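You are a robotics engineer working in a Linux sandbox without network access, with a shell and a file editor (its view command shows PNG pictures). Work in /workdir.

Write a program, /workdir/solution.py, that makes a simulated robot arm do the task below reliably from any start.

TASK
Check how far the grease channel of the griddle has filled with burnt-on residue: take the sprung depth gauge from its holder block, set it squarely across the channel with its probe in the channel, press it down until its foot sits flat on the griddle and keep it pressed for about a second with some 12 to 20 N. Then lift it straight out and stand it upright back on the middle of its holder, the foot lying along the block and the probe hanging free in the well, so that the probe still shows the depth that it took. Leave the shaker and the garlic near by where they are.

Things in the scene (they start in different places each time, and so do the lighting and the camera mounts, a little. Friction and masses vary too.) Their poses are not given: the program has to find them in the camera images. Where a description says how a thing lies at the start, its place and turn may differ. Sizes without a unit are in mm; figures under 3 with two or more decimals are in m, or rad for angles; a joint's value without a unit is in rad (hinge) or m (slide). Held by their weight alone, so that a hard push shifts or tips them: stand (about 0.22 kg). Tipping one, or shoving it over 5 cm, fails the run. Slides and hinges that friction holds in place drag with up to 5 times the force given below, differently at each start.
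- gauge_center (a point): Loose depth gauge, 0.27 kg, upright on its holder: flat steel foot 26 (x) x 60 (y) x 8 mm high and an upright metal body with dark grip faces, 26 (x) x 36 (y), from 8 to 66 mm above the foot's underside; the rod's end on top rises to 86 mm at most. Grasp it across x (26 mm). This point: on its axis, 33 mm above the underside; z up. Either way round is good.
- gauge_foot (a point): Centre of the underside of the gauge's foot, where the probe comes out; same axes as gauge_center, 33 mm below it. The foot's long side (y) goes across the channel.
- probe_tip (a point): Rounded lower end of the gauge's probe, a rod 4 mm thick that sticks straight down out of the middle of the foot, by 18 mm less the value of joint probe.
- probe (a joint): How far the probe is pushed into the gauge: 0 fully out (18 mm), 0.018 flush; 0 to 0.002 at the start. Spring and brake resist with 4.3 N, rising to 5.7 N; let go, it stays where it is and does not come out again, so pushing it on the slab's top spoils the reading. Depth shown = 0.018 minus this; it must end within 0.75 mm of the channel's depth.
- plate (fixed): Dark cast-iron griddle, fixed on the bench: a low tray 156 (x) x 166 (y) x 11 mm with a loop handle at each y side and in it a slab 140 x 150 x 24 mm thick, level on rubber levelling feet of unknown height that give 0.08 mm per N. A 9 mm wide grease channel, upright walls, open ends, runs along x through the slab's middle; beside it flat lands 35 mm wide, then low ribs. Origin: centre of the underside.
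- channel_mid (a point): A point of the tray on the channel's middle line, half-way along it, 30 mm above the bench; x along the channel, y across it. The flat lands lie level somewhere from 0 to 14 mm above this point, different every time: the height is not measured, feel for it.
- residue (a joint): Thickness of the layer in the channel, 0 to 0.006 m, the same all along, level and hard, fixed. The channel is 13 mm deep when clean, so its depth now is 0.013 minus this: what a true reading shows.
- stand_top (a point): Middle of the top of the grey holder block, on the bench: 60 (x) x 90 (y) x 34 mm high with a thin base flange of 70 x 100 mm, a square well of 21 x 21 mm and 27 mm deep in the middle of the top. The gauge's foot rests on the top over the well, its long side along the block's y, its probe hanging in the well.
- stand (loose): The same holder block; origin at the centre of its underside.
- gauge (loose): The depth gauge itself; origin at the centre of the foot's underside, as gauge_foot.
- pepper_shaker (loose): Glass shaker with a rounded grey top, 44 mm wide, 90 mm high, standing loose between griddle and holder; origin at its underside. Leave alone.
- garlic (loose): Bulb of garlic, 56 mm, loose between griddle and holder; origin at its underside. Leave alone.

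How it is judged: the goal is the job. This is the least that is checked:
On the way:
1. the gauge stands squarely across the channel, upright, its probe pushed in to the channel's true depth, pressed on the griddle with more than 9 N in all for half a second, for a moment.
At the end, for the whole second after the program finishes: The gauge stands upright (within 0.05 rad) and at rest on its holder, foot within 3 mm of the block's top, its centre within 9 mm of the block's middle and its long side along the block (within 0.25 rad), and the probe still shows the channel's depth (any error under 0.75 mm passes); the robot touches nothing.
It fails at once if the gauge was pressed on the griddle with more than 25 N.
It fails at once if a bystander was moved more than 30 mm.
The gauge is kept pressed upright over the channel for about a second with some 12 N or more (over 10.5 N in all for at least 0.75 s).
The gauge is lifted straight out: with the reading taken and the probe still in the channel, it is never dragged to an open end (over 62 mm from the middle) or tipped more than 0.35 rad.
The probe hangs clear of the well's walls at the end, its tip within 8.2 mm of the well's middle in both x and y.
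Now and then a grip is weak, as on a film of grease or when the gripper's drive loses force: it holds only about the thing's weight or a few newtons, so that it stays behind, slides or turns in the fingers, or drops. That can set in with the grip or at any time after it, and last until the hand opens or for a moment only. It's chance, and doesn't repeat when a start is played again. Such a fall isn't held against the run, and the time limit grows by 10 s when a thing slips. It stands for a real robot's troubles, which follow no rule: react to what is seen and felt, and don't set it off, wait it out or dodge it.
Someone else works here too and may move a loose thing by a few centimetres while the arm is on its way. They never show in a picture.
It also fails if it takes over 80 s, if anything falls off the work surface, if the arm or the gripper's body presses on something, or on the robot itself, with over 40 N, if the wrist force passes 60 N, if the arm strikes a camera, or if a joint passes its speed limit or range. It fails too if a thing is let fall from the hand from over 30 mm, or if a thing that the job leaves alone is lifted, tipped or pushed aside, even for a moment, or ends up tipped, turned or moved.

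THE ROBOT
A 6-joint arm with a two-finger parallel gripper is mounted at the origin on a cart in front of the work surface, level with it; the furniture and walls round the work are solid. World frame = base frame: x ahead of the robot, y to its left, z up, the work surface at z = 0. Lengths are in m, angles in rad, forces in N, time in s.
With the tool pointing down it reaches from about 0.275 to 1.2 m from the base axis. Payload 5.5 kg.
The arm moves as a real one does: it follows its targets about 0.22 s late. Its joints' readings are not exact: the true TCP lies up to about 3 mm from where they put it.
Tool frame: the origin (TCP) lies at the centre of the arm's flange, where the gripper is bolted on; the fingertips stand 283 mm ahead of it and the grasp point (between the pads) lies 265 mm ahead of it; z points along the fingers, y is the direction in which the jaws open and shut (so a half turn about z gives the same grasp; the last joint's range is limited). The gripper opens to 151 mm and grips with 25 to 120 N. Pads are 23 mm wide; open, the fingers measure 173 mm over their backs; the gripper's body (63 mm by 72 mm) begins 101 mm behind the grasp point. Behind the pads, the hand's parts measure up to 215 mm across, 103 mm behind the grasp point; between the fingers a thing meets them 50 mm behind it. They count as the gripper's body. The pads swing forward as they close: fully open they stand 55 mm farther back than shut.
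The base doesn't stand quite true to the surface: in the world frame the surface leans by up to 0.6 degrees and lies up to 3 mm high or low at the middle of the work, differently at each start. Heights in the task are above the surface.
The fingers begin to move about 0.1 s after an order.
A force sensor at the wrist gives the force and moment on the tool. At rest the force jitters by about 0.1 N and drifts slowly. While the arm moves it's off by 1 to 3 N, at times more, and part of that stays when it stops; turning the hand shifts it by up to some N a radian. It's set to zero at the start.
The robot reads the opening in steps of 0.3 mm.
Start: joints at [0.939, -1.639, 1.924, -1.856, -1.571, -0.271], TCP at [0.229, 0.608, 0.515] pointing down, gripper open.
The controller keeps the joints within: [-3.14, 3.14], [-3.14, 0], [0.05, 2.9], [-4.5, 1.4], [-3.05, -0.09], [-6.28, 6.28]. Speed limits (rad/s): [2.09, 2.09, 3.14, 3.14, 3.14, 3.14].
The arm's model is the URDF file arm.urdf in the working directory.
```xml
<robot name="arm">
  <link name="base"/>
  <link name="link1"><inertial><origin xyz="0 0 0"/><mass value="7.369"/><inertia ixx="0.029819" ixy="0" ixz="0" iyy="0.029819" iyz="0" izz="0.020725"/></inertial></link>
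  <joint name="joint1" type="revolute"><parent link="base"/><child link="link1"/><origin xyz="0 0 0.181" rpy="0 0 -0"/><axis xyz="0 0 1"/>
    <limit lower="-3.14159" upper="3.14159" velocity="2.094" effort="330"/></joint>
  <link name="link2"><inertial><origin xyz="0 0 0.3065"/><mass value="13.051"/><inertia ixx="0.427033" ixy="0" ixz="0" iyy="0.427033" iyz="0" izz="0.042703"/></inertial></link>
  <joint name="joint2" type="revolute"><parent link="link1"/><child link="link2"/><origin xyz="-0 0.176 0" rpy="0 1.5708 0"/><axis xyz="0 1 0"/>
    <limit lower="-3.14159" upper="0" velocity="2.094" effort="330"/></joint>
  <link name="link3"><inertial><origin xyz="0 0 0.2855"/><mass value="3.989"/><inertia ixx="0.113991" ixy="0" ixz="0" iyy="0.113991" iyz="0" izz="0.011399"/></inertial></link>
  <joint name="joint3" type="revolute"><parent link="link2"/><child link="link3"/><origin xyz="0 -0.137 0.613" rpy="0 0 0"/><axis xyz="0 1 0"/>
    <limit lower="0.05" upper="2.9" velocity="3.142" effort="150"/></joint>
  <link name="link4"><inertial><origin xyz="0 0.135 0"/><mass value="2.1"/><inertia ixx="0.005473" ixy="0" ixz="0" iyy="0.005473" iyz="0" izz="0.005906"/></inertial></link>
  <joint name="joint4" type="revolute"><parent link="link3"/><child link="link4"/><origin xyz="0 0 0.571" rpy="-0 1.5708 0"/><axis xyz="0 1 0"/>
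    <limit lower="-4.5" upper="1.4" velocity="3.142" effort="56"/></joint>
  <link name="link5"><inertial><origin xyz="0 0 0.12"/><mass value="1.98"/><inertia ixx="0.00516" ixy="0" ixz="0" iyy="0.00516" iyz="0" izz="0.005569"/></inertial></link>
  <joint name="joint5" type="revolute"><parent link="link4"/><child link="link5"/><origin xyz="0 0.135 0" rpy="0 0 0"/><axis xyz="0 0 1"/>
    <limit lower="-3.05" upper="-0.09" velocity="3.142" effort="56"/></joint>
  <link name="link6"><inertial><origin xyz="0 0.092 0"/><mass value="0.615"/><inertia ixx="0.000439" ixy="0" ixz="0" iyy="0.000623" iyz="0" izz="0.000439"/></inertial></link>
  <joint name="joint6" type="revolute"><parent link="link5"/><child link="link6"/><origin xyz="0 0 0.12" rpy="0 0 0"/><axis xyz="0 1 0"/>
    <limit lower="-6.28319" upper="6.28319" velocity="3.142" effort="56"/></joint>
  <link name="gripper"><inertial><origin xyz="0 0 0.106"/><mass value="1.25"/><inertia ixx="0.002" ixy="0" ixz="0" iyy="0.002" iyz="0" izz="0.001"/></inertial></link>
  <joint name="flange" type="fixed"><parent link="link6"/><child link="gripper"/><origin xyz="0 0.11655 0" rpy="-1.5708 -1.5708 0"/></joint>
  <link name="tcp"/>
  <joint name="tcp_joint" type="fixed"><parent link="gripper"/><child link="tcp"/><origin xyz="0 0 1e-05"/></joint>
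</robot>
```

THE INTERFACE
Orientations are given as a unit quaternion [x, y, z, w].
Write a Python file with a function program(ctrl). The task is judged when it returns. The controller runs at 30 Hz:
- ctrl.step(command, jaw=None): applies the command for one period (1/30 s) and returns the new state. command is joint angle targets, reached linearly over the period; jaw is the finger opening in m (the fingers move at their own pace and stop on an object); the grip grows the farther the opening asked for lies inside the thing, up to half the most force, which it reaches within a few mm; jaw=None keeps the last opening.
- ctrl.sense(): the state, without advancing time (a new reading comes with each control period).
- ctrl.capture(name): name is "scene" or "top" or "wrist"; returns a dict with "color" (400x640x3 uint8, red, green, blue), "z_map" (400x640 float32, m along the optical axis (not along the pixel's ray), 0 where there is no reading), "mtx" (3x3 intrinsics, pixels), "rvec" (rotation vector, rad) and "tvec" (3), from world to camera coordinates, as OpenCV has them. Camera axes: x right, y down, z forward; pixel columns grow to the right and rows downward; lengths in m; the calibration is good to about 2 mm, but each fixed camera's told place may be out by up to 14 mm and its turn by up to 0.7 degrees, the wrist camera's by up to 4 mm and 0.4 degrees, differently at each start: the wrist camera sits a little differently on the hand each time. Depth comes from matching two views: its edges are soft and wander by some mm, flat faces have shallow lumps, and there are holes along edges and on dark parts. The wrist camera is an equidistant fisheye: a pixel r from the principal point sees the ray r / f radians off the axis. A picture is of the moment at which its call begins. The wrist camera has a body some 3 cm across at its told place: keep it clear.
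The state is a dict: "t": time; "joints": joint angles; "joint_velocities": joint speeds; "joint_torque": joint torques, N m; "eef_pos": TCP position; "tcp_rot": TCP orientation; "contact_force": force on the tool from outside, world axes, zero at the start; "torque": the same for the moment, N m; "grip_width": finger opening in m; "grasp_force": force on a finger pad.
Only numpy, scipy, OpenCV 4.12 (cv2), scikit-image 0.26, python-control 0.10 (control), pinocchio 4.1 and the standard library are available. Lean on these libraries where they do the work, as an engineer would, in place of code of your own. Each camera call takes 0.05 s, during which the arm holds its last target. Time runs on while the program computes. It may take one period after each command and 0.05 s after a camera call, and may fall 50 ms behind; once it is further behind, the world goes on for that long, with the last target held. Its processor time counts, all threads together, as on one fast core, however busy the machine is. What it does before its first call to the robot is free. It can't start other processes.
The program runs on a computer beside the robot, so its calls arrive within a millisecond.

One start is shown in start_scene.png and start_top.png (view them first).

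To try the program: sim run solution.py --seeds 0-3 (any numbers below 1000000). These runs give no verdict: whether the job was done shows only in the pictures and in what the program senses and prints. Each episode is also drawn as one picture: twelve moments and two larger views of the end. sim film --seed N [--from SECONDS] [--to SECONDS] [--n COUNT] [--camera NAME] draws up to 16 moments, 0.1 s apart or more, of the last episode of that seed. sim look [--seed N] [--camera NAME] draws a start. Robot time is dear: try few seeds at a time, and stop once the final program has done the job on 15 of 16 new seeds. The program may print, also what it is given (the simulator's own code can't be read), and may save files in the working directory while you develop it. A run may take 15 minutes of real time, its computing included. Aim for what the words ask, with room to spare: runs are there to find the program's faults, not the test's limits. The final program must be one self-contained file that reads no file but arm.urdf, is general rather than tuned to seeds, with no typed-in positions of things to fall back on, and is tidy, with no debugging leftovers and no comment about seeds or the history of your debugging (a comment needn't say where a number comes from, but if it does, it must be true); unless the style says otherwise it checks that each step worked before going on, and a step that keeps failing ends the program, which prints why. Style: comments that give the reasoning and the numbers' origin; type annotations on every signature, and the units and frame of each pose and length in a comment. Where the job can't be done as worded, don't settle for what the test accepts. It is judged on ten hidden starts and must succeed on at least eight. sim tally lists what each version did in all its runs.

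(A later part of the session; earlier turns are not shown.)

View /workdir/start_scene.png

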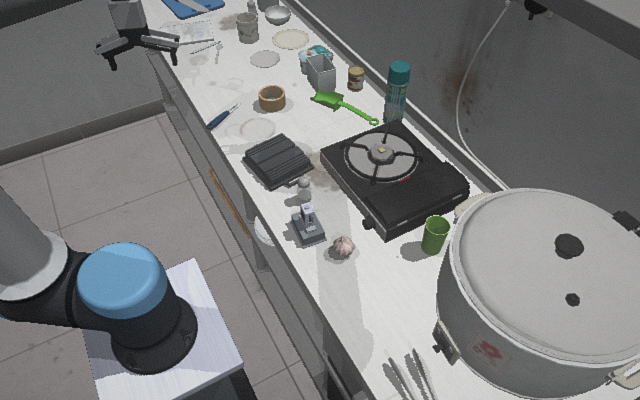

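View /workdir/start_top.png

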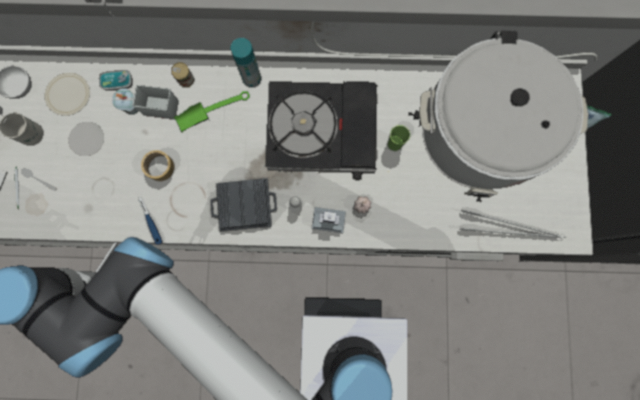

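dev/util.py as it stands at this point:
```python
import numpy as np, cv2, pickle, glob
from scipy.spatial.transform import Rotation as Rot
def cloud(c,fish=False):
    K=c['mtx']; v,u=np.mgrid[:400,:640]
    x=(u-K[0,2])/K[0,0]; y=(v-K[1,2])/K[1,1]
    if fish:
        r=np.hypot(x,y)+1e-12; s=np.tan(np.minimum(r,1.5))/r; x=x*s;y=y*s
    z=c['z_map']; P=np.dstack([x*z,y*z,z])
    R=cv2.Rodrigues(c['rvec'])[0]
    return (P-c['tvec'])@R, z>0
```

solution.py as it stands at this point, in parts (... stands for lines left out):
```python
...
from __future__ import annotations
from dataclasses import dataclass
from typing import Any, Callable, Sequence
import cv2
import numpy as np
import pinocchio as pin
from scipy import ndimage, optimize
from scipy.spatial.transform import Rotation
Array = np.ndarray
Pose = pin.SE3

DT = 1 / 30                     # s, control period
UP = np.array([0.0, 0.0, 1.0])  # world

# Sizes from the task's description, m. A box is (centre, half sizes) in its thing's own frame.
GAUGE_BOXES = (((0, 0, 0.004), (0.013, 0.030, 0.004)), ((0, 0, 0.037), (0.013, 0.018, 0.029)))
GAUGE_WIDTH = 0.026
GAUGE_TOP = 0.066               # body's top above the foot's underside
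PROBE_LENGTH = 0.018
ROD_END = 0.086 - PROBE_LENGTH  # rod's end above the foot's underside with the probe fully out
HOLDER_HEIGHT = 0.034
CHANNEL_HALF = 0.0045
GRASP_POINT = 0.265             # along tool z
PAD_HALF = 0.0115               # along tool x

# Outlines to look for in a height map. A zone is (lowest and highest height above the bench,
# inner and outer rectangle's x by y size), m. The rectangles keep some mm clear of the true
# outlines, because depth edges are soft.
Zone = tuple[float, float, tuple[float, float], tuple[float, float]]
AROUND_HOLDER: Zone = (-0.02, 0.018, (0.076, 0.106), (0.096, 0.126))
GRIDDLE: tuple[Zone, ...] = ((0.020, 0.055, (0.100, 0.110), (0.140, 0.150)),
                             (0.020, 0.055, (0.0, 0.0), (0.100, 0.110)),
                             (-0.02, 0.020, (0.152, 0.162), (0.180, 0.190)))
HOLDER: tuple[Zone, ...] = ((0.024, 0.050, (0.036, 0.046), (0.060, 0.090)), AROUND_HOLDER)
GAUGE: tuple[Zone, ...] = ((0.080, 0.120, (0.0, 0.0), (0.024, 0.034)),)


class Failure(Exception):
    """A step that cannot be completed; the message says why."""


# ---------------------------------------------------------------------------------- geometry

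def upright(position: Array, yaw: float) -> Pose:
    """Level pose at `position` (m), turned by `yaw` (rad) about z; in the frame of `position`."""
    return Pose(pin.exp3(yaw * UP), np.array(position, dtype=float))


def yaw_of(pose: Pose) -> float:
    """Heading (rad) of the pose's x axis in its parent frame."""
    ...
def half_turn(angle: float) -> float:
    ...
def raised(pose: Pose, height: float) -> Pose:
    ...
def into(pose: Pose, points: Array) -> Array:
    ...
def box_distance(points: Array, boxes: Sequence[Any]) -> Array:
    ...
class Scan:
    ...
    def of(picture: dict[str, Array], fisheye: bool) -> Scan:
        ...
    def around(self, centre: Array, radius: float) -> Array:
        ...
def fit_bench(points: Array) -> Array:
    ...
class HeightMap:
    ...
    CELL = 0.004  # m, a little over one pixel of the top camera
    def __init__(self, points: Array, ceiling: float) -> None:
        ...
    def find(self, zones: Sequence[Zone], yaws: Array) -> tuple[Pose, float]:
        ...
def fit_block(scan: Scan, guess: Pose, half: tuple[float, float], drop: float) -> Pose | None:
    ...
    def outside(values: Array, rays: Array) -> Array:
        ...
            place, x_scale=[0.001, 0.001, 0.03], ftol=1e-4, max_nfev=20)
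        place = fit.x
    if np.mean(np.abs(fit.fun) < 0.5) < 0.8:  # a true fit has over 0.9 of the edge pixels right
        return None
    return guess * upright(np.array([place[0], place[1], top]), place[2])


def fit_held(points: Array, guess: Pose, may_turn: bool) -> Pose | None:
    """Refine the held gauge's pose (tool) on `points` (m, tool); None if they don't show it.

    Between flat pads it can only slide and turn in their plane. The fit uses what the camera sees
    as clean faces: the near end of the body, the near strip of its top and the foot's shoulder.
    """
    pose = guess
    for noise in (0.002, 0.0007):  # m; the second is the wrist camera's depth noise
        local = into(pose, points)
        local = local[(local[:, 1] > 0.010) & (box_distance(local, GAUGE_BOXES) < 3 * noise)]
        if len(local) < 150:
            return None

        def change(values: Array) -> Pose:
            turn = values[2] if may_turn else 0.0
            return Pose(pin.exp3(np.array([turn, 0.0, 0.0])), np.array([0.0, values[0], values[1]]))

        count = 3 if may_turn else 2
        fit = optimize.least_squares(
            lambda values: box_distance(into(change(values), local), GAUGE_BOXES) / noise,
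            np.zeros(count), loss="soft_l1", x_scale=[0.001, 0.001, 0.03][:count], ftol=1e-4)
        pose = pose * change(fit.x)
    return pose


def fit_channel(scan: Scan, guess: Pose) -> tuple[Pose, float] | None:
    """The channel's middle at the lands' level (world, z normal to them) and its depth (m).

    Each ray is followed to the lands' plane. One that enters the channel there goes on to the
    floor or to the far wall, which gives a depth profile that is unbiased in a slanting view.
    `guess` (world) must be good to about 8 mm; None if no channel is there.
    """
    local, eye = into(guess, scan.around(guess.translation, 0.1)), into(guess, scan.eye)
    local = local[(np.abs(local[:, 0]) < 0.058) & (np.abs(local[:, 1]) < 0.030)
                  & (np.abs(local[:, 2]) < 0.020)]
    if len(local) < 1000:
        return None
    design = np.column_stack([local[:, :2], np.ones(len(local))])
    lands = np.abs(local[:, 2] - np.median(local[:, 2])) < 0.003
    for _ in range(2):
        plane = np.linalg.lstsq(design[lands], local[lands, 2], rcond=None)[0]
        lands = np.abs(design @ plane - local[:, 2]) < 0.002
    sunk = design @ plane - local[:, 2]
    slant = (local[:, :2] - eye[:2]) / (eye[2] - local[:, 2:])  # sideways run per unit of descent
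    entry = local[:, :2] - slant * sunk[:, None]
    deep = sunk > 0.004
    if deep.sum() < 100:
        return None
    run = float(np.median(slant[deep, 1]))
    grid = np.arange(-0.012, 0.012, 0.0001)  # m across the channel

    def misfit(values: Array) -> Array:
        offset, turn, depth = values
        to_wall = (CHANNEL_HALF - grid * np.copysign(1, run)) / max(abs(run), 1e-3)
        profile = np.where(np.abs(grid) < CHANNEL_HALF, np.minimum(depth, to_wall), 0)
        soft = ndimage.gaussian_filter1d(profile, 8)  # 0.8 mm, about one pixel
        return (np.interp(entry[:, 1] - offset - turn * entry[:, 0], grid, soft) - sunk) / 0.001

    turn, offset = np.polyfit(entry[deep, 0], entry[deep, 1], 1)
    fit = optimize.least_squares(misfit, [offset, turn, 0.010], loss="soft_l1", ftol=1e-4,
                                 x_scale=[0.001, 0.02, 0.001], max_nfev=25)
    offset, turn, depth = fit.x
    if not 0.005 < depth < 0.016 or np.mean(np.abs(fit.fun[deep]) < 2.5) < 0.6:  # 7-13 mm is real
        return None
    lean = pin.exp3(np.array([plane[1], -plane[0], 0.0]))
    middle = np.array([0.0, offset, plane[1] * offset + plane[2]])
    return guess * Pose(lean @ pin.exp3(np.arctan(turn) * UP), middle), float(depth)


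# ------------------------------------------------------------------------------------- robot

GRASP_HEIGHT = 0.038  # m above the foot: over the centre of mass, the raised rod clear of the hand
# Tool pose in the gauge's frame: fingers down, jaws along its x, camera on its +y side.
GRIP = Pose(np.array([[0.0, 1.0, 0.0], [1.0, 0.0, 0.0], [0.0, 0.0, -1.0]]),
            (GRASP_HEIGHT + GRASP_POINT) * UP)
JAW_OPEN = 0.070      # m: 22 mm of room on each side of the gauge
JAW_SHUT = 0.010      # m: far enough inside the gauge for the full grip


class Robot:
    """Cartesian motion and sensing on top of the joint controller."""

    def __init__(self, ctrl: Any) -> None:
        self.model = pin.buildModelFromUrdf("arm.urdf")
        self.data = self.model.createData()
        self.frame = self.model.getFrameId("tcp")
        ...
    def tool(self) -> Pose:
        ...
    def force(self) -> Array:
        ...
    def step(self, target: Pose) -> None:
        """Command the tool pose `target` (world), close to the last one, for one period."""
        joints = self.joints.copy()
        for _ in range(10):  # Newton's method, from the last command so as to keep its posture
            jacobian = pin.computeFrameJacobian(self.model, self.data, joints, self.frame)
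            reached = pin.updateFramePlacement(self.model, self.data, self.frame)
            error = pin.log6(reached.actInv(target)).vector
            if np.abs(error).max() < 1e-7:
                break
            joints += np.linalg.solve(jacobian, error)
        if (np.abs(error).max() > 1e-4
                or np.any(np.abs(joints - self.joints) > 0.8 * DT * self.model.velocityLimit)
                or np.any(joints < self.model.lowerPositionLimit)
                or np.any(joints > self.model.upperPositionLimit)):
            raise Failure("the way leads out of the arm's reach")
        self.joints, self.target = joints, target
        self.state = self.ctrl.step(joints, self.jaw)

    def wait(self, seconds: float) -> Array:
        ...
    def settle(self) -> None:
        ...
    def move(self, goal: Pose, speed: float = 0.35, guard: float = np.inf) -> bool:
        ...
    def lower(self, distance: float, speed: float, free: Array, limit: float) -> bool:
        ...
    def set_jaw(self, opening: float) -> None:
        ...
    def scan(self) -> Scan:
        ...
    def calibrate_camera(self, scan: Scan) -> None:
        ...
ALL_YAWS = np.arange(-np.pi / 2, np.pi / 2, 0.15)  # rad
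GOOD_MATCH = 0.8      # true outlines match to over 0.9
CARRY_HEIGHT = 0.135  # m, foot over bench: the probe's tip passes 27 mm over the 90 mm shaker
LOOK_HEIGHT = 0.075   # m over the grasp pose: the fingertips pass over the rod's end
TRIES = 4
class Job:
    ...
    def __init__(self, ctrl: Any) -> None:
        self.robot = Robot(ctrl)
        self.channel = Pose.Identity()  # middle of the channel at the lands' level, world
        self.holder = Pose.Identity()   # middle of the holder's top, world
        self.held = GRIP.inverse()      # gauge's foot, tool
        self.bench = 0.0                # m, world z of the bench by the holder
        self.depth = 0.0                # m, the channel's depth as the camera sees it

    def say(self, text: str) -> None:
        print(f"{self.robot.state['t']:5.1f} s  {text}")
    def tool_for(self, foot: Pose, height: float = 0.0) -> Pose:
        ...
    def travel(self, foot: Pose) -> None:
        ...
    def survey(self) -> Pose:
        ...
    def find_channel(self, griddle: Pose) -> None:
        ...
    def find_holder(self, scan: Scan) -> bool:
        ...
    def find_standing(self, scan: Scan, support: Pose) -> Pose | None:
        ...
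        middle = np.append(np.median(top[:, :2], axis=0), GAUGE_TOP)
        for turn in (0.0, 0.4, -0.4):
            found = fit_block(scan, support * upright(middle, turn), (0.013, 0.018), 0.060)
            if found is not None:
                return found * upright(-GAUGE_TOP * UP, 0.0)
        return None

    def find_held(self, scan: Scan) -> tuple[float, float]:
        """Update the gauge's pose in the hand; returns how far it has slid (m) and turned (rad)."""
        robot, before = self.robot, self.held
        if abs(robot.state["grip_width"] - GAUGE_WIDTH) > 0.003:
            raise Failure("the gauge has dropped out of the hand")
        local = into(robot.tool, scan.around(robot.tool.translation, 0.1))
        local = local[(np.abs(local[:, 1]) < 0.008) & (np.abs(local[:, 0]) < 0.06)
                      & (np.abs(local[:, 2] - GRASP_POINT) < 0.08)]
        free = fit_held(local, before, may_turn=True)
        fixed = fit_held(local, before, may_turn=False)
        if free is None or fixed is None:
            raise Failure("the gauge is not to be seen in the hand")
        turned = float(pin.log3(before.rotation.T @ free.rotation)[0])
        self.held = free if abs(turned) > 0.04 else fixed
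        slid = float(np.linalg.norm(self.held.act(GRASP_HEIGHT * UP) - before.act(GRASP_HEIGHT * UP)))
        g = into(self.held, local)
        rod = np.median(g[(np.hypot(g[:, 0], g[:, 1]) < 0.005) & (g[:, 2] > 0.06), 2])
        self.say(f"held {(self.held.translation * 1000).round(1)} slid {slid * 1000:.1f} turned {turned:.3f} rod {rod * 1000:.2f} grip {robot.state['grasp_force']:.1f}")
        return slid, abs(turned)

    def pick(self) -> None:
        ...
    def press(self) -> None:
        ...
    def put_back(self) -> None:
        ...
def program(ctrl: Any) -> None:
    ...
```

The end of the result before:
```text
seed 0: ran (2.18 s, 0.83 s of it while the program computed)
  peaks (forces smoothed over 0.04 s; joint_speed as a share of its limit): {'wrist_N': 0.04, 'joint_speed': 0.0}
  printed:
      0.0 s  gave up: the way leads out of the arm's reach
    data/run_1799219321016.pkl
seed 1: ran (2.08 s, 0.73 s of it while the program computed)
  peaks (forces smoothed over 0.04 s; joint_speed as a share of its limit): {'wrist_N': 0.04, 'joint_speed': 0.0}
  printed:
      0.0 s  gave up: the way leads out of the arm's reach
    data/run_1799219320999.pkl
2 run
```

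```bash
cd /workdir; python - <<'E'
import pinocchio as pin,numpy as np
m=pin.buildModelFromUrdf('arm.urdf');d=m.createData();f=m.getFrameId('tcp')
q=np.array([ 0.93899857, -1.63870059,  1.92420272, -1.85629938, -1.57080036,-0.27100376])
J=pin.computeFrameJacobian(m,d,q,f); print(pin.updateFramePlacement(m,d,f)); pin.framesForwardKinematics(m,d,q); print(d.oMf[f],m.velocityLimit,m.lowerPositionLimit)
E
```

```text
  R =
-3.67321e-06            1  3.67321e-06
           0 -3.67321e-06            1
           1  3.67321e-06  1.34923e-11
  p = 3.67321e-11     0.11656 1.34923e-16

  R =
    0.353014     0.935618  2.89786e-06
    0.935618    -0.353014   -8.862e-06
-7.26847e-06   5.8397e-06           -1
  p = 0.229475 0.608162 0.515209
 [2.094 2.094 3.142 3.142 3.142 3.142] [-3.14159 -3.14159  0.05    -4.5     -3.05    -6.28319]
```

```bash
cd /workdir; python - <<'E'
s=open('solution.py').read()
s=s.replace("""            jacobian = pin.computeFrameJacobian(self.model, self.data, joints, self.frame)
            reached = pin.updateFramePlacement(self.model, self.data, self.frame)
            error = pin.log6(reached.actInv(target)).vector
""","""            pin.framesForwardKinematics(self.model, self.data, joints)
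            error = pin.log6(self.data.oMf[self.frame].actInv(target)).vector
""").replace("joints += np.linalg.solve(jacobian, error)","""jacobian = pin.computeFrameJacobian(self.model, self.data, joints, self.frame)
            joints += np.linalg.solve(jacobian, error)""")
open('solution.py','w').write(s)
E
rm data/run_*; cat solution.py dev/wrap.py > dev/run.py; sim run dev/run.py --seeds 0
```

```text
seed 0: ran (29.05 s, 0.95 s of it while the program computed)
  peaks (forces smoothed over 0.04 s; joint_speed as a share of its limit): {'wrist_N': 10.57, 'joint_speed': 0.3}
  printed:
    pads [8.83 1.38]
      3.6 s  channel found, about 7.5 mm deep
    holder 0.98 [512.9 -95.3  38.4] 0.301
    gauge [514.9 -96.9  38.4] 0.23038557172356905
    gauge [515.2 -97.   38.3] 0.2475476237338973
     11.2 s  held [ -0.4   0.  303.5] slid 0.6 turned 0.011 rod 70.09 grip 35.8
     12.8 s  held [ -0.6   0.  303.6] slid 0.2 turned 0.004 rod 70.24 grip 35.2
     17.6 s  held [ -0.5   0.  303.6] slid 0.1 turned 0.004 rod 70.11 grip 35.8
    channel (array([ 0.  ,  0.27, -0.05]), 0.007635504274278083)
     18.7 s  held [ -0.6   0.  303.6] slid 0.1 turned -0.003 rod 70.21 grip 35.8
    channel (array([ 0.  ,  0.37, -0.03]), 0.007640810913106303)
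     27.8 s  gave up: slides
    data/run_1799219366118.pkl
seed 0 drawn, picture: /workdir/pics/film_8_0.png
1 run
```

```bash
cd /workdir; cat > dev/pl.py <<'E'
from util import *
import sys,matplotlib; matplotlib.use('Agg'); import matplotlib.pyplot as plt
f=sys.argv[1]; t0,t1=map(float,sys.argv[2:4])
L,_=pickle.load(open(f,'rb')); L=[s for s in L if t0<=s['t']<=t1]; g=lambda k:np.array([s[k] for s in L]); t=g('t')
fig,ax=plt.subplots(5,1,figsize=(16,13),sharex=True)
ax[0].plot(t,g('contact_force'));ax[1].plot(t,g('torque'));ax[2].plot(t,g('eef_pos')[:,2]*1000);ax[3].plot(t,g('grip_width')*1000);ax[4].plot(t,g('grasp_force'))
for a in ax:a.grid()
plt.tight_layout();plt.savefig('m.png',dpi=80)
E
python dev/pl.py data/run_1799219366118.pkl 19 28; sim film --seed 0 --from 19 --to 28 --n 6 --camera wrist
```

View /workdir/m.png

View /workdir/pics/film_8_0.png

```text
picture: /workdir/pics/part_0_0.png
```

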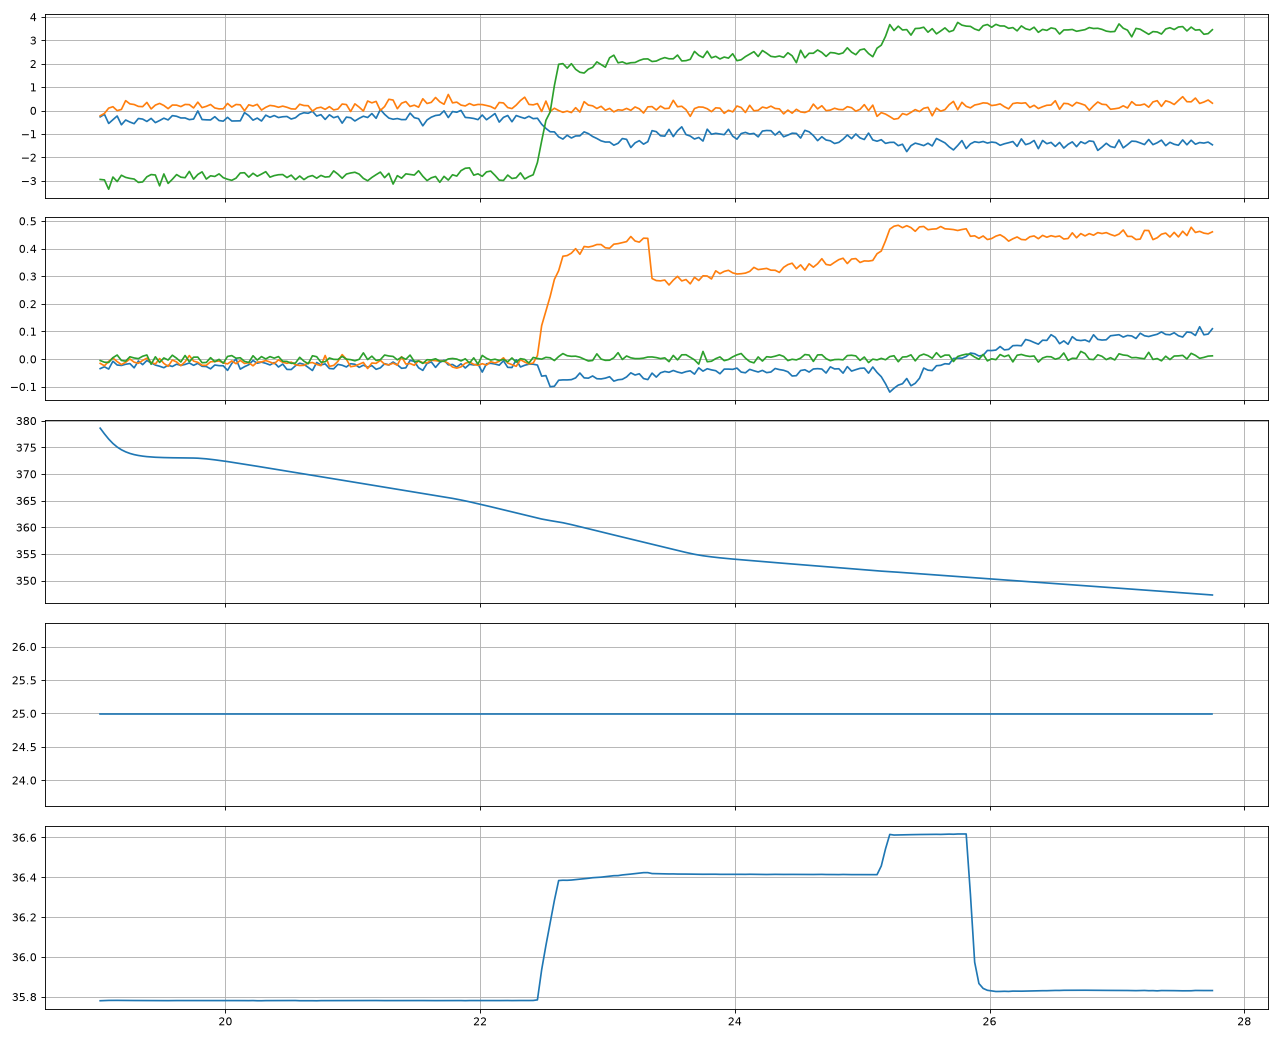

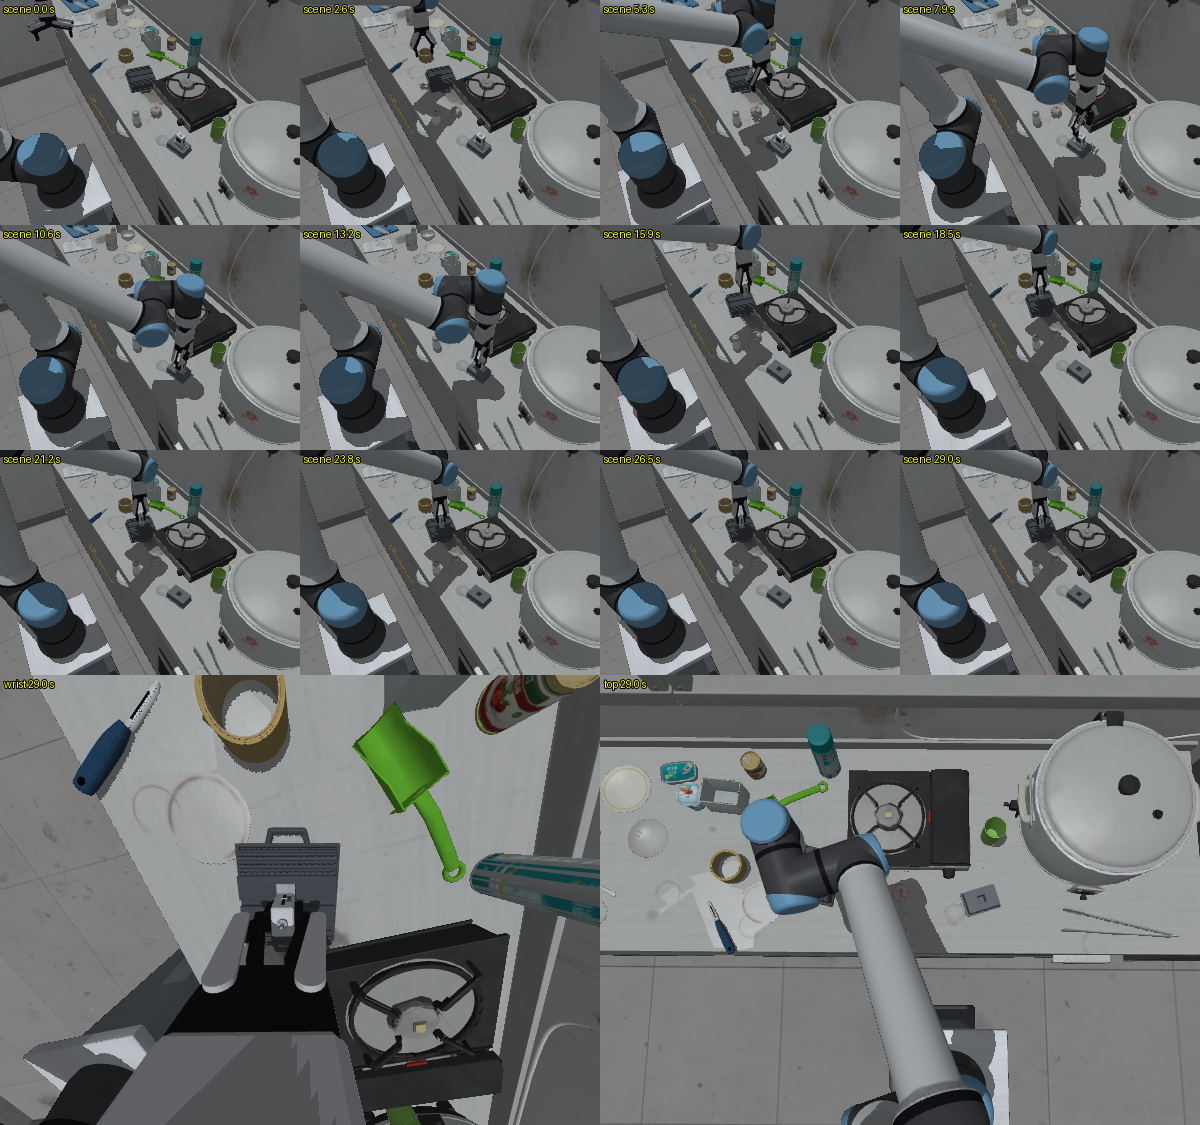

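```bash
cd /workdir; python - <<'E'
s=open('solution.py').read()
a=s.index('def fit_held'); b=s.index('def fit_channel')
s=s[:a]+'''def slipped(pose: Pose, values: Sequence[float]) -> Pose:
    """The gauge's `pose` after sliding along its y and z (m) and turning (rad) between the pads."""
    turn, pivot = pin.exp3(np.array([values[2], 0.0, 0.0])), GRASP_HEIGHT * UP
    return pose * Pose(turn, pivot - turn @ pivot + np.array([0.0, values[0], values[1]]))


def search_held(points: Array) -> Pose:
    """Rough pose (tool) of the held gauge: of all ways to have slipped, the one on most `points`.

    `points` (m, tool) are those from the plane between the pads.
    """
    few = points[::len(points) // 200 + 1]
    slides = np.mgrid[0:1, -0.012:0.0121:0.003, -0.036:0.0211:0.003].reshape(3, -1).T  # m, gauge
    best = (-1.0, GRIP.inverse())
    for turn in np.arange(-0.6, 0.61, 0.1):
        pose = slipped(GRIP.inverse(), (0.0, 0.0, turn))
        distance = box_distance(into(pose, few) - slides[:, None], GAUGE_BOXES)
        support = np.exp(-(distance / 0.002) ** 2).sum(axis=1)
        if support.max() > best[0]:
            best = (support.max(), pose * upright(slides[support.argmax()], 0.0))
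    return best[1]


def fit_held(points: Array, guess: Pose, may_turn: bool) -> Pose | None:
    """Refine the held gauge's pose (tool) on `points` (m, tool); None if they don't show it.

    The fit uses what the camera sees as clean faces: the near end of the body, the near strip of
    its top and the foot's shoulder.
    """
    pose, count = guess, 3 if may_turn else 2
    for noise in (0.0015, 0.0007):  # m; the second is the wrist camera's depth noise
        local = into(pose, points)
        faces = points[(local[:, 1] > 0.010) & (box_distance(local, GAUGE_BOXES) < 3 * noise)]
        if len(faces) < 150:
            return None
        fit = optimize.least_squares(
            lambda values: box_distance(into(slipped(pose, (*values, 0.0)), faces), GAUGE_BOXES) / noise,
            np.zeros(count), loss="soft_l1", x_scale=[0.001, 0.001, 0.03][:count], ftol=1e-4)
        pose = slipped(pose, (*fit.x, 0.0))
    return pose


'''+s[b:]
a=s.index('GRASP_HEIGHT = 0.038'); b=s.index('class Robot')
consts=s[a:b]; s=s[:a]+s[b:]
s=s.replace("# Outlines to look for",consts.rstrip()+"\n\n# Outlines to look for")
s=s.replace("GAUGE_WIDTH = 0.026\n","GAUGE_WIDTH = 0.026\nGAUGE_WEIGHT = 0.27 * 9.81      # N\n")
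a=s.index('    def find_held')
s=s[:a]+'''    def find_held(self, scan: Scan) -> bool:
        """Update the gauge's pose in the hand and its reading; True if it has not slipped."""
        robot, before = self.robot, self.held
        if abs(robot.state["grip_width"] - GAUGE_WIDTH) > 0.004:
            raise Dropped("the gauge is out of the hand")
        local = into(robot.tool, scan.around(robot.tool.translation, 0.25))
        local = local[np.all(np.abs(local - GRASP_POINT * UP) < (0.06, 0.008, 0.08), axis=1)]
        found = fit_held(local, search_held(local), may_turn=True)
        if found is None:
            raise Failure("the gauge is not to be seen in the hand")
        turned = pin.log3(before.rotation.T @ found.rotation)[0]
        if abs(turned) < 0.025:  # the fit's noise is about 0.007 rad: keep the turn that is known
            found = fit_held(local, slipped(found, (0.0, 0.0, -turned)), may_turn=False) or found
        self.held = found
        gauge = into(found, local)
        rod = gauge[(np.hypot(gauge[:, 0], gauge[:, 1]) < 0.005) & (gauge[:, 2] > GAUGE_TOP), 2]
        if len(rod) > 20:
            self.shown = PROBE_LENGTH - (float(np.median(rod)) - ROD_END)
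        slid = np.linalg.norm(found.act(GRASP_HEIGHT * UP) - before.act(GRASP_HEIGHT * UP))
        self.say(f"held {(found.translation * 1000).round(1)} slid {slid * 1000:.1f} turned {turned:.3f} shown {self.shown * 1000:.2f} grip {robot.state['grasp_force']:.1f}")
        return bool(slid < 0.002 and abs(turned) < 0.025)

    def foot_over(self, support: Pose) -> float:
        """Height (m) of the held gauge's foot over `support` (world)."""
        return float(support.actInv(self.robot.tool * self.held).translation[2])

    def push(self, support: Pose, force: float, seconds: float) -> bool:
        """Keep the foot pressed on `support` (world) with `force` (N); False if the grip gives.

        The speed is proportional to the force still missing. The gain, 0.25 mm/s per N, with
        about 6 N/mm of stiffness and 0.22 s of lag, settles with hardly any overshoot.
        """
        robot, kept = self.robot, 0.0
        for _ in range(round((seconds + 7.0) / DT)):
            pressed = robot.force[2] - self.free[2]
            kept = kept + DT if abs(pressed - force) < 2.5 else 0.0
            if kept >= seconds:
                self.say(f"pushed {pressed:.1f} sunk {-self.foot_over(support) * 1000:.2f}")
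                return True
            if -self.foot_over(support) > 0.0015 + pressed / 4000:  # more than the parts can yield
                break
            robot.step(raised(robot.target, -0.00025 * (force - pressed) * DT))
        self.say(f"the gauge slides in the fingers at {pressed:.1f} N")
        return False

    def grasp(self, support: Callable[[Scan], Pose]) -> Pose:
        """Grip the standing gauge with the open hand, which is over or around it.

        `support` gives the pose (world) of what the gauge stands on, as a picture shows it; its
        last value is returned. The hand closes only once a picture shows the gauge between the
        pads, as it may be moved while the hand comes down.
        """
        robot = self.robot
        for _ in range(2 * TRIES):
            scan = robot.scan()
            base = support(scan)
            gauge = self.find_standing(scan, base)
            if gauge is None:
                raise Dropped("the gauge does not stand where it should")
            self.held = GRIP.inverse()
            off = gauge.actInv(robot.target * self.held)
            aside = np.linalg.norm(off.translation[:2])
            print("  off", (off.translation * 1000).round(1), round(yaw_of(off), 3))
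            if aside < 0.004 and abs(off.translation[2]) < 0.02 and abs(yaw_of(off)) < 0.1:
                robot.move(gauge * GRIP)
                robot.settle()
                self.free = robot.wait(0.15) - GAUGE_WEIGHT * UP
                robot.set_jaw(JAW_SHUT)
                self.find_held(robot.scan())
                return base
            over = raised(robot.target, max(0.0, LOOK_HEIGHT - off.translation[2]))
            if off.translation[2] > 0.02 or aside > 0.012:  # go sideways only above the gauge
                robot.move(over)
                robot.move(raised(gauge, LOOK_HEIGHT) * GRIP)
            if not robot.move(gauge * GRIP, speed=0.1, guard=6.0):
                self.say("the fingers touched something on the way down")
                robot.move(over)
        raise Failure("the fingers could not be brought around the gauge")

    def take(self, support: Callable[[Scan], Pose]) -> None:
        """Grip the standing gauge until the grip bears a trial push; `support` as in grasp."""
        for _ in range(TRIES):
            if self.push(self.grasp(support), TRIAL_FORCE, 0.1):
                return
            self.robot.set_jaw(JAW_OPEN)
        raise Failure("the grip stays too weak")

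    def lift(self, support: Callable[[Scan], Pose], base: Pose) -> None:
        """Lift the gripped gauge a little off `base` (world); grip anew if it doesn't come along.

        At 6 mm the probe is still in the well or channel, so a gauge that slides falls back into
        place unharmed. `support` as in grasp.
        """
        robot = self.robot
        for _ in range(TRIES):
            robot.move(raised(robot.target, 0.006 - self.foot_over(base)), speed=0.025)
            if self.find_held(robot.scan()):
                return
            self.say("the gauge did not come along: gripping anew")
            self.free = robot.wait(0.1)
            robot.lower(max(self.foot_over(base), 0.0) + 0.0005, 0.005, self.free, 5.0)
            robot.settle()
            robot.set_jaw(JAW_OPEN)
            self.take(support)
        raise Failure("the gauge keeps sliding out of the grip")

    def on_holder(self, scan: Scan) -> Pose:
        """The holder's top (world) as `scan` shows it, or as another picture does."""
        for _ in range(TRIES):
            if self.find_holder(scan):
                return self.holder
            self.robot.move(raised(self.robot.target, 0.02))  # less of it is behind the hand
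            scan = self.robot.scan()
        raise Failure("the holder is not to be seen")

    def on_griddle(self, _: Scan) -> Pose:
        """The lands (world); the griddle is fixed."""
        return self.channel

    def fetch(self) -> None:
        """Take the gauge off its holder."""
        self.travel(self.holder)
        self.robot.move(raised(self.holder, LOOK_HEIGHT) * GRIP)
        self.take(self.on_holder)
        self.lift(self.on_holder, self.holder)
        self.say("gauge taken")

    def insert(self) -> None:
        """Bring the probe into the channel, feeling that it doesn't land beside it."""
        robot = self.robot
        self.travel(self.channel)
        robot.move(self.tool_for(self.channel, PROBE_LENGTH + 0.012))
        for aside in (0.0, 0.0, 0.003, -0.003):  # m across; a second look first, then either side
            scan = robot.scan()
            self.find_held(scan)
            found = fit_channel(scan, self.channel)
            print("channel", found and ((self.channel.actInv(found[0]).translation * 1000).round(2), found[1]))
            if found:  # the turn is better known from the unhindered first picture
                self.channel = Pose(self.channel.rotation, found[0].translation)
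            aim = self.channel * upright(np.array([0.0, aside, 0.0]), 0.0)
            robot.move(self.tool_for(aim, self.shown + 0.003))
            robot.settle()
            self.free = robot.wait(0.3)
            # Down to 4.5 mm under the lands, well over the floor; 2 N is half of what moves the probe.
            if not robot.lower(0.0075, 0.004, self.free, 2.0):
                return
            self.say("the probe touched beside the channel")
            robot.move(self.tool_for(aim, PROBE_LENGTH + 0.012))
        raise Failure("the probe does not go into the channel")

    def press(self) -> None:
        """Press the foot flat on the lands and keep it there."""
        robot = self.robot
        for _ in range(TRIES):
            robot.lower(max(self.foot_over(self.channel) - 0.0015, 0.0), 0.006, self.free, 9.0)
            firm = self.push(self.channel, PRESS_FORCE, PRESS_TIME)
            if firm:
                robot.move(raised(robot.target, 0.001))
            self.find_held(robot.scan())
            seated = self.foot_over(self.channel) < 0.001
            if firm and seated:
                self.say(f"pressed; the gauge shows about {self.shown * 1000:.1f} mm")
                return
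            if seated:  # it stands by itself
                robot.set_jaw(JAW_OPEN)
                self.grasp(self.on_griddle)
            else:  # it is poised on its probe: let go too briefly and too little for it to topple
                robot.jaw = GAUGE_WIDTH + 0.006
                robot.wait(0.15)
                robot.set_jaw(JAW_SHUT)
                self.find_held(robot.scan())
                self.put_back()
                self.fetch()
                self.insert()
        raise Failure("the gauge could not be kept pressed")

    def set_down(self) -> None:
        """Lower the held gauge onto the middle of its holder and let go."""
        robot = self.robot
        self.travel(self.holder)
        for _ in range(2 * TRIES):  # until a picture shows the probe just over the well
            scan = robot.scan()
            self.find_held(scan)
            goal = self.tool_for(self.on_holder(scan), self.shown + 0.004)
            gap = goal.translation - robot.target.translation
            if np.linalg.norm(gap[:2]) > 0.004:
                robot.move(raised(goal, max(-gap[2], 0.0)))
            robot.move(goal, speed=0.2)
            if np.linalg.norm(gap) > 0.003:
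                continue
            robot.settle()
            self.free = robot.wait(0.2)
            if not robot.lower(0.006, 0.004, self.free, 1.5):  # gently: this could spoil the reading
                break
            self.say("the probe touched beside the well")
            robot.move(raised(goal, 0.01))
        else:
            raise Failure("the probe does not go into the well")
        if not robot.lower(max(self.shown - 0.004, 0.0), 0.008, self.free, 3.0):
            robot.lower(0.005, 0.003, self.free, 3.0)
        robot.settle()
        self.say(f"down {(self.holder.actInv(robot.tool * self.held).translation * 1000).round(1)} {robot.force - self.free}")
        robot.set_jaw(JAW_OPEN)
        robot.move(raised(robot.target, LOOK_HEIGHT), speed=0.15)

    def put_back(self) -> None:
        """Stand the gauge on its holder, look at the result and do it again if it is off."""
        for _ in range(TRIES):
            self.set_down()
            scan = self.robot.scan()
            gauge = self.find_standing(scan, self.on_holder(scan))
            if gauge is None:
                raise Dropped("the gauge did not stay upright on its holder")
            off = self.holder.actInv(gauge)
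            aside, turn = np.linalg.norm(off.translation[:2]), abs(half_turn(yaw_of(off)))
            self.say(f"gauge on its holder, {aside * 1000:.1f} mm and {turn:.2f} rad off its middle")
            if aside < 0.005 and turn < 0.15:
                return
            self.take(self.on_holder)
            self.lift(self.on_holder, self.holder)
        raise Failure("the gauge does not end up on the middle of its holder")

    def run(self) -> None:
        """The whole job."""
        self.find_channel(self.survey())
        self.fetch()
        self.insert()
        self.press()
        self.lift(self.on_griddle, self.channel)
        self.put_back()
        self.say(f"done: the gauge shows {self.shown * 1000:.2f} mm, the camera saw {self.depth * 1000:.2f} mm")


def program(ctrl: Any) -> None:
    """Do the job, or print why it could not be done."""
    cv2.setNumThreads(1)  # all threads' time counts, so more of them gain nothing
    job = Job(ctrl)
    try:
        job.run()
    except Failure as reason:
        job.say(f"gave up: {reason}")
'''
s=s.replace('''    """A step that cannot be completed; the message says why."""
''','''    """A step that cannot be completed; the message says why."""


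class Dropped(Failure):
    """The gauge is neither in the hand nor where it was left."""
''')
s=s.replace("TRIES = 4\n","TRIES = 4\nPRESS_FORCE = 16.0    # N, the middle of the 12 to 20 N asked for\nPRESS_TIME = 1.2      # s\nTRIAL_FORCE = 12.0    # N, well over the few N that a weak grip bears\n")
s=s.replace("""        self.depth = 0.0                # m, the channel's depth as the camera sees it
""","""        self.depth = 0.0                # m, the channel's depth as the camera sees it
        self.shown = PROBE_LENGTH       # m, how far the probe sticks out, seen from the rod's end
        self.free = np.zeros(3)         # N, world: wrist force with the gauge hanging free
""")
open('solution.py','w').write(s)
E
cat solution.py dev/wrap.py > dev/run.py; sim run dev/run.py --seeds 0-2
```

```text
seed 0: ran (44.53 s, 1.39 s of it while the program computed)
  peaks (forces smoothed over 0.04 s; joint_speed as a share of its limit): {'wrist_N': 13.29, 'joint_speed': 0.32}
  printed:
    pads [8.72 1.41]
      3.6 s  channel found, about 7.5 mm deep
    holder 0.98 [512.8 -95.2  38.3] 0.3
      off [ 4.1  3.4 71.9] -0.009
    holder 0.92 [513.  -95.1  38.3] 0.305
      off [-0.3  0.2  0.1] -0.009
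     11.9 s  held [-2.000e-01  0.000e+00  3.035e+02] slid 0.5 turned 0.011 shown 15.90 grip 60.9
     12.2 s  pushed 11.8 sunk 0.15
     13.7 s  held [-2.000e-01  0.000e+00  3.035e+02] slid 0.1 turned 0.001 shown 15.76 grip 59.9
     13.7 s  gauge taken
     18.6 s  held [ -1.8   0.  306.8] slid 3.3 turned -0.030 shown 15.92 grip 66.4
    channel (array([-0.  ,  0.09, -0.09]), 0.007496727548540649)
     26.7 s  pushed 15.9 sunk 1.69
     27.9 s  held [ -1.7   0.  306.8] slid 0.0 turned 0.007 shown 15.36 grip 67.8
     27.9 s  pressed; the gauge shows about 15.4 mm
     29.4 s  held [ -1.7   0.  306.9] slid 0.1 turned -0.003 shown 15.28 grip 66.5
     34.1 s  held [ -1.6   0.  306.8] slid 0.2 turned -0.001 shown 15.30 grip 66.5
    holder 0.97 [513.5 -95.3  38.2] 0.31
     35.5 s  held [ -1.7   0.  306.8] slid 0.1 turned -0.004 shown 15.22 grip 66.5
    holder 0.94 [513.3 -95.1  38.2] 0.304
     41.0 s  down [ 0.  -0.  -0.3] [-1.34090135  0.56889405  6.51697039]
    holder 0.98 [513.1 -95.3  38.2] 0.311
     43.0 s  gauge on its holder, 0.7 mm and 0.01 rad off its middle
     43.0 s  done: the gauge shows 15.22 mm, the camera saw 7.51 mm
    data/run_1799219612387.pkl
seed 1: ran (44.93 s, 1.33 s of it while the program computed)
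  peaks (forces smoothed over 0.04 s; joint_speed as a share of its limit): {'wrist_N': 13.67, 'joint_speed': 0.37}
  printed:
    pads [ 9.77 -1.86]
      3.1 s  channel found, about 10.1 mm deep
    holder 0.96 [ 425.2 -200.1   37.9] -0.33
      off [-16.8  19.7  65.4] -0.081
    holder 0.91 [ 425.7 -200.    37.5] -0.33
      off [-0.4  0.2  0.3] 0.007
     12.5 s  held [ -0.5   0.  303.4] slid 0.6 turned 0.011 shown 16.12 grip 61.1
     12.8 s  pushed 11.1 sunk 0.22
     14.3 s  held [ -0.6   0.  303.4] slid 0.1 turned 0.004 shown 16.09 grip 60.1
     14.3 s  gauge taken
     20.0 s  held [ -0.6   0.  303.5] slid 0.1 turned 0.006 shown 15.99 grip 60.1
    channel (array([ 0.  ,  0.06, -0.12]), 0.010594275262065899)
     26.9 s  pushed 16.0 sunk 0.58
     27.5 s  held [ -0.6   0.  303.4] slid 0.1 turned 0.010 shown 15.68 grip 60.6
     27.5 s  pressed; the gauge shows about 15.7 mm
     29.0 s  held [ -0.6   0.  303.4] slid 0.0 turned 0.002 shown 15.59 grip 60.2
     34.5 s  held [ -0.7   0.  303.4] slid 0.1 turned 0.003 shown 15.51 grip 60.1
    holder 0.99 [ 425.2 -199.5   37.9] -0.329
     35.9 s  held [ -0.6   0.  303.4] slid 0.1 turned 0.002 shown 15.69 grip 60.1
    holder 0.93 [ 425.8 -200.    37.7] -0.327
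     41.4 s  down [-0.   0.  -0.3] [-0.99010968  1.15000713  7.59476664]
    holder 0.97 [ 425.2 -199.9   37.8] -0.333
     43.5 s  gauge on its holder, 0.5 mm and 0.01 rad off its middle
     43.5 s  done: the gauge shows 15.69 mm, the camera saw 10.10 mm
    data/run_1799219612871.pkl
seed 2: ran (44.78 s, 1.44 s of it while the program computed)
  peaks (forces smoothed over 0.04 s; joint_speed as a share of its limit): {'wrist_N': 13.75, 'joint_speed': 0.32}
  printed:
    pads [8.27 1.15]
      3.1 s  channel found, about 8.5 mm deep
    holder 0.99 [ 535.5 -133.7   33.2] 0.1
      off [13.8  3.2 77.6] -0.03
    holder 0.92 [ 535.1 -133.6   33. ] 0.097
      off [ 0.   0.5 -0. ] -0.003
     12.0 s  held [ -0.4   0.  303.6] slid 0.8 turned 0.015 shown 16.05 grip 61.2
     12.3 s  pushed 11.4 sunk 0.28
     13.8 s  held [ -0.4   0.  303.6] slid 0.1 turned 0.011 shown 16.00 grip 60.3
     13.8 s  gauge taken
     19.1 s  held [ -0.6   0.  303.6] slid 0.1 turned 0.007 shown 15.83 grip 60.3
    channel (array([ 0.  ,  0.2 , -0.04]), 0.00883830618164351)
     26.6 s  pushed 15.9 sunk 1.69
     27.7 s  held [ -0.4   0.  303.6] slid 0.2 turned 0.014 shown 15.38 grip 61.5
     27.7 s  pressed; the gauge shows about 15.4 mm
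     29.3 s  held [ -0.7   0.  303.6] slid 0.3 turned 0.008 shown 15.36 grip 60.4
     34.3 s  held [ -0.5   0.  303.6] slid 0.2 turned 0.004 shown 15.28 grip 60.2
    holder 0.96 [ 535.5 -133.7   33.3] 0.104
     35.8 s  held [ -0.5   0.  303.6] slid 0.1 turned 0.011 shown 15.22 grip 60.2
    holder 0.93 [ 535.1 -133.8   33.1] 0.094
     41.2 s  down [ 0.  -0.  -0.3] [-1.2303978   0.87325126  6.80497297]
    holder 0.98 [ 535.6 -133.4   33.2] 0.097
     43.3 s  gauge on its holder, 0.6 mm and 0.01 rad off its middle
     43.3 s  done: the gauge shows 15.22 mm, the camera saw 8.47 mm
    data/run_1799219610991.pkl
seed 0 drawn, picture: /workdir/pics/film_11_0.png
seed 1 drawn, picture: /workdir/pics/film_11_1.png
seed 2 drawn, picture: /workdir/pics/film_11_2.png
3 run
```

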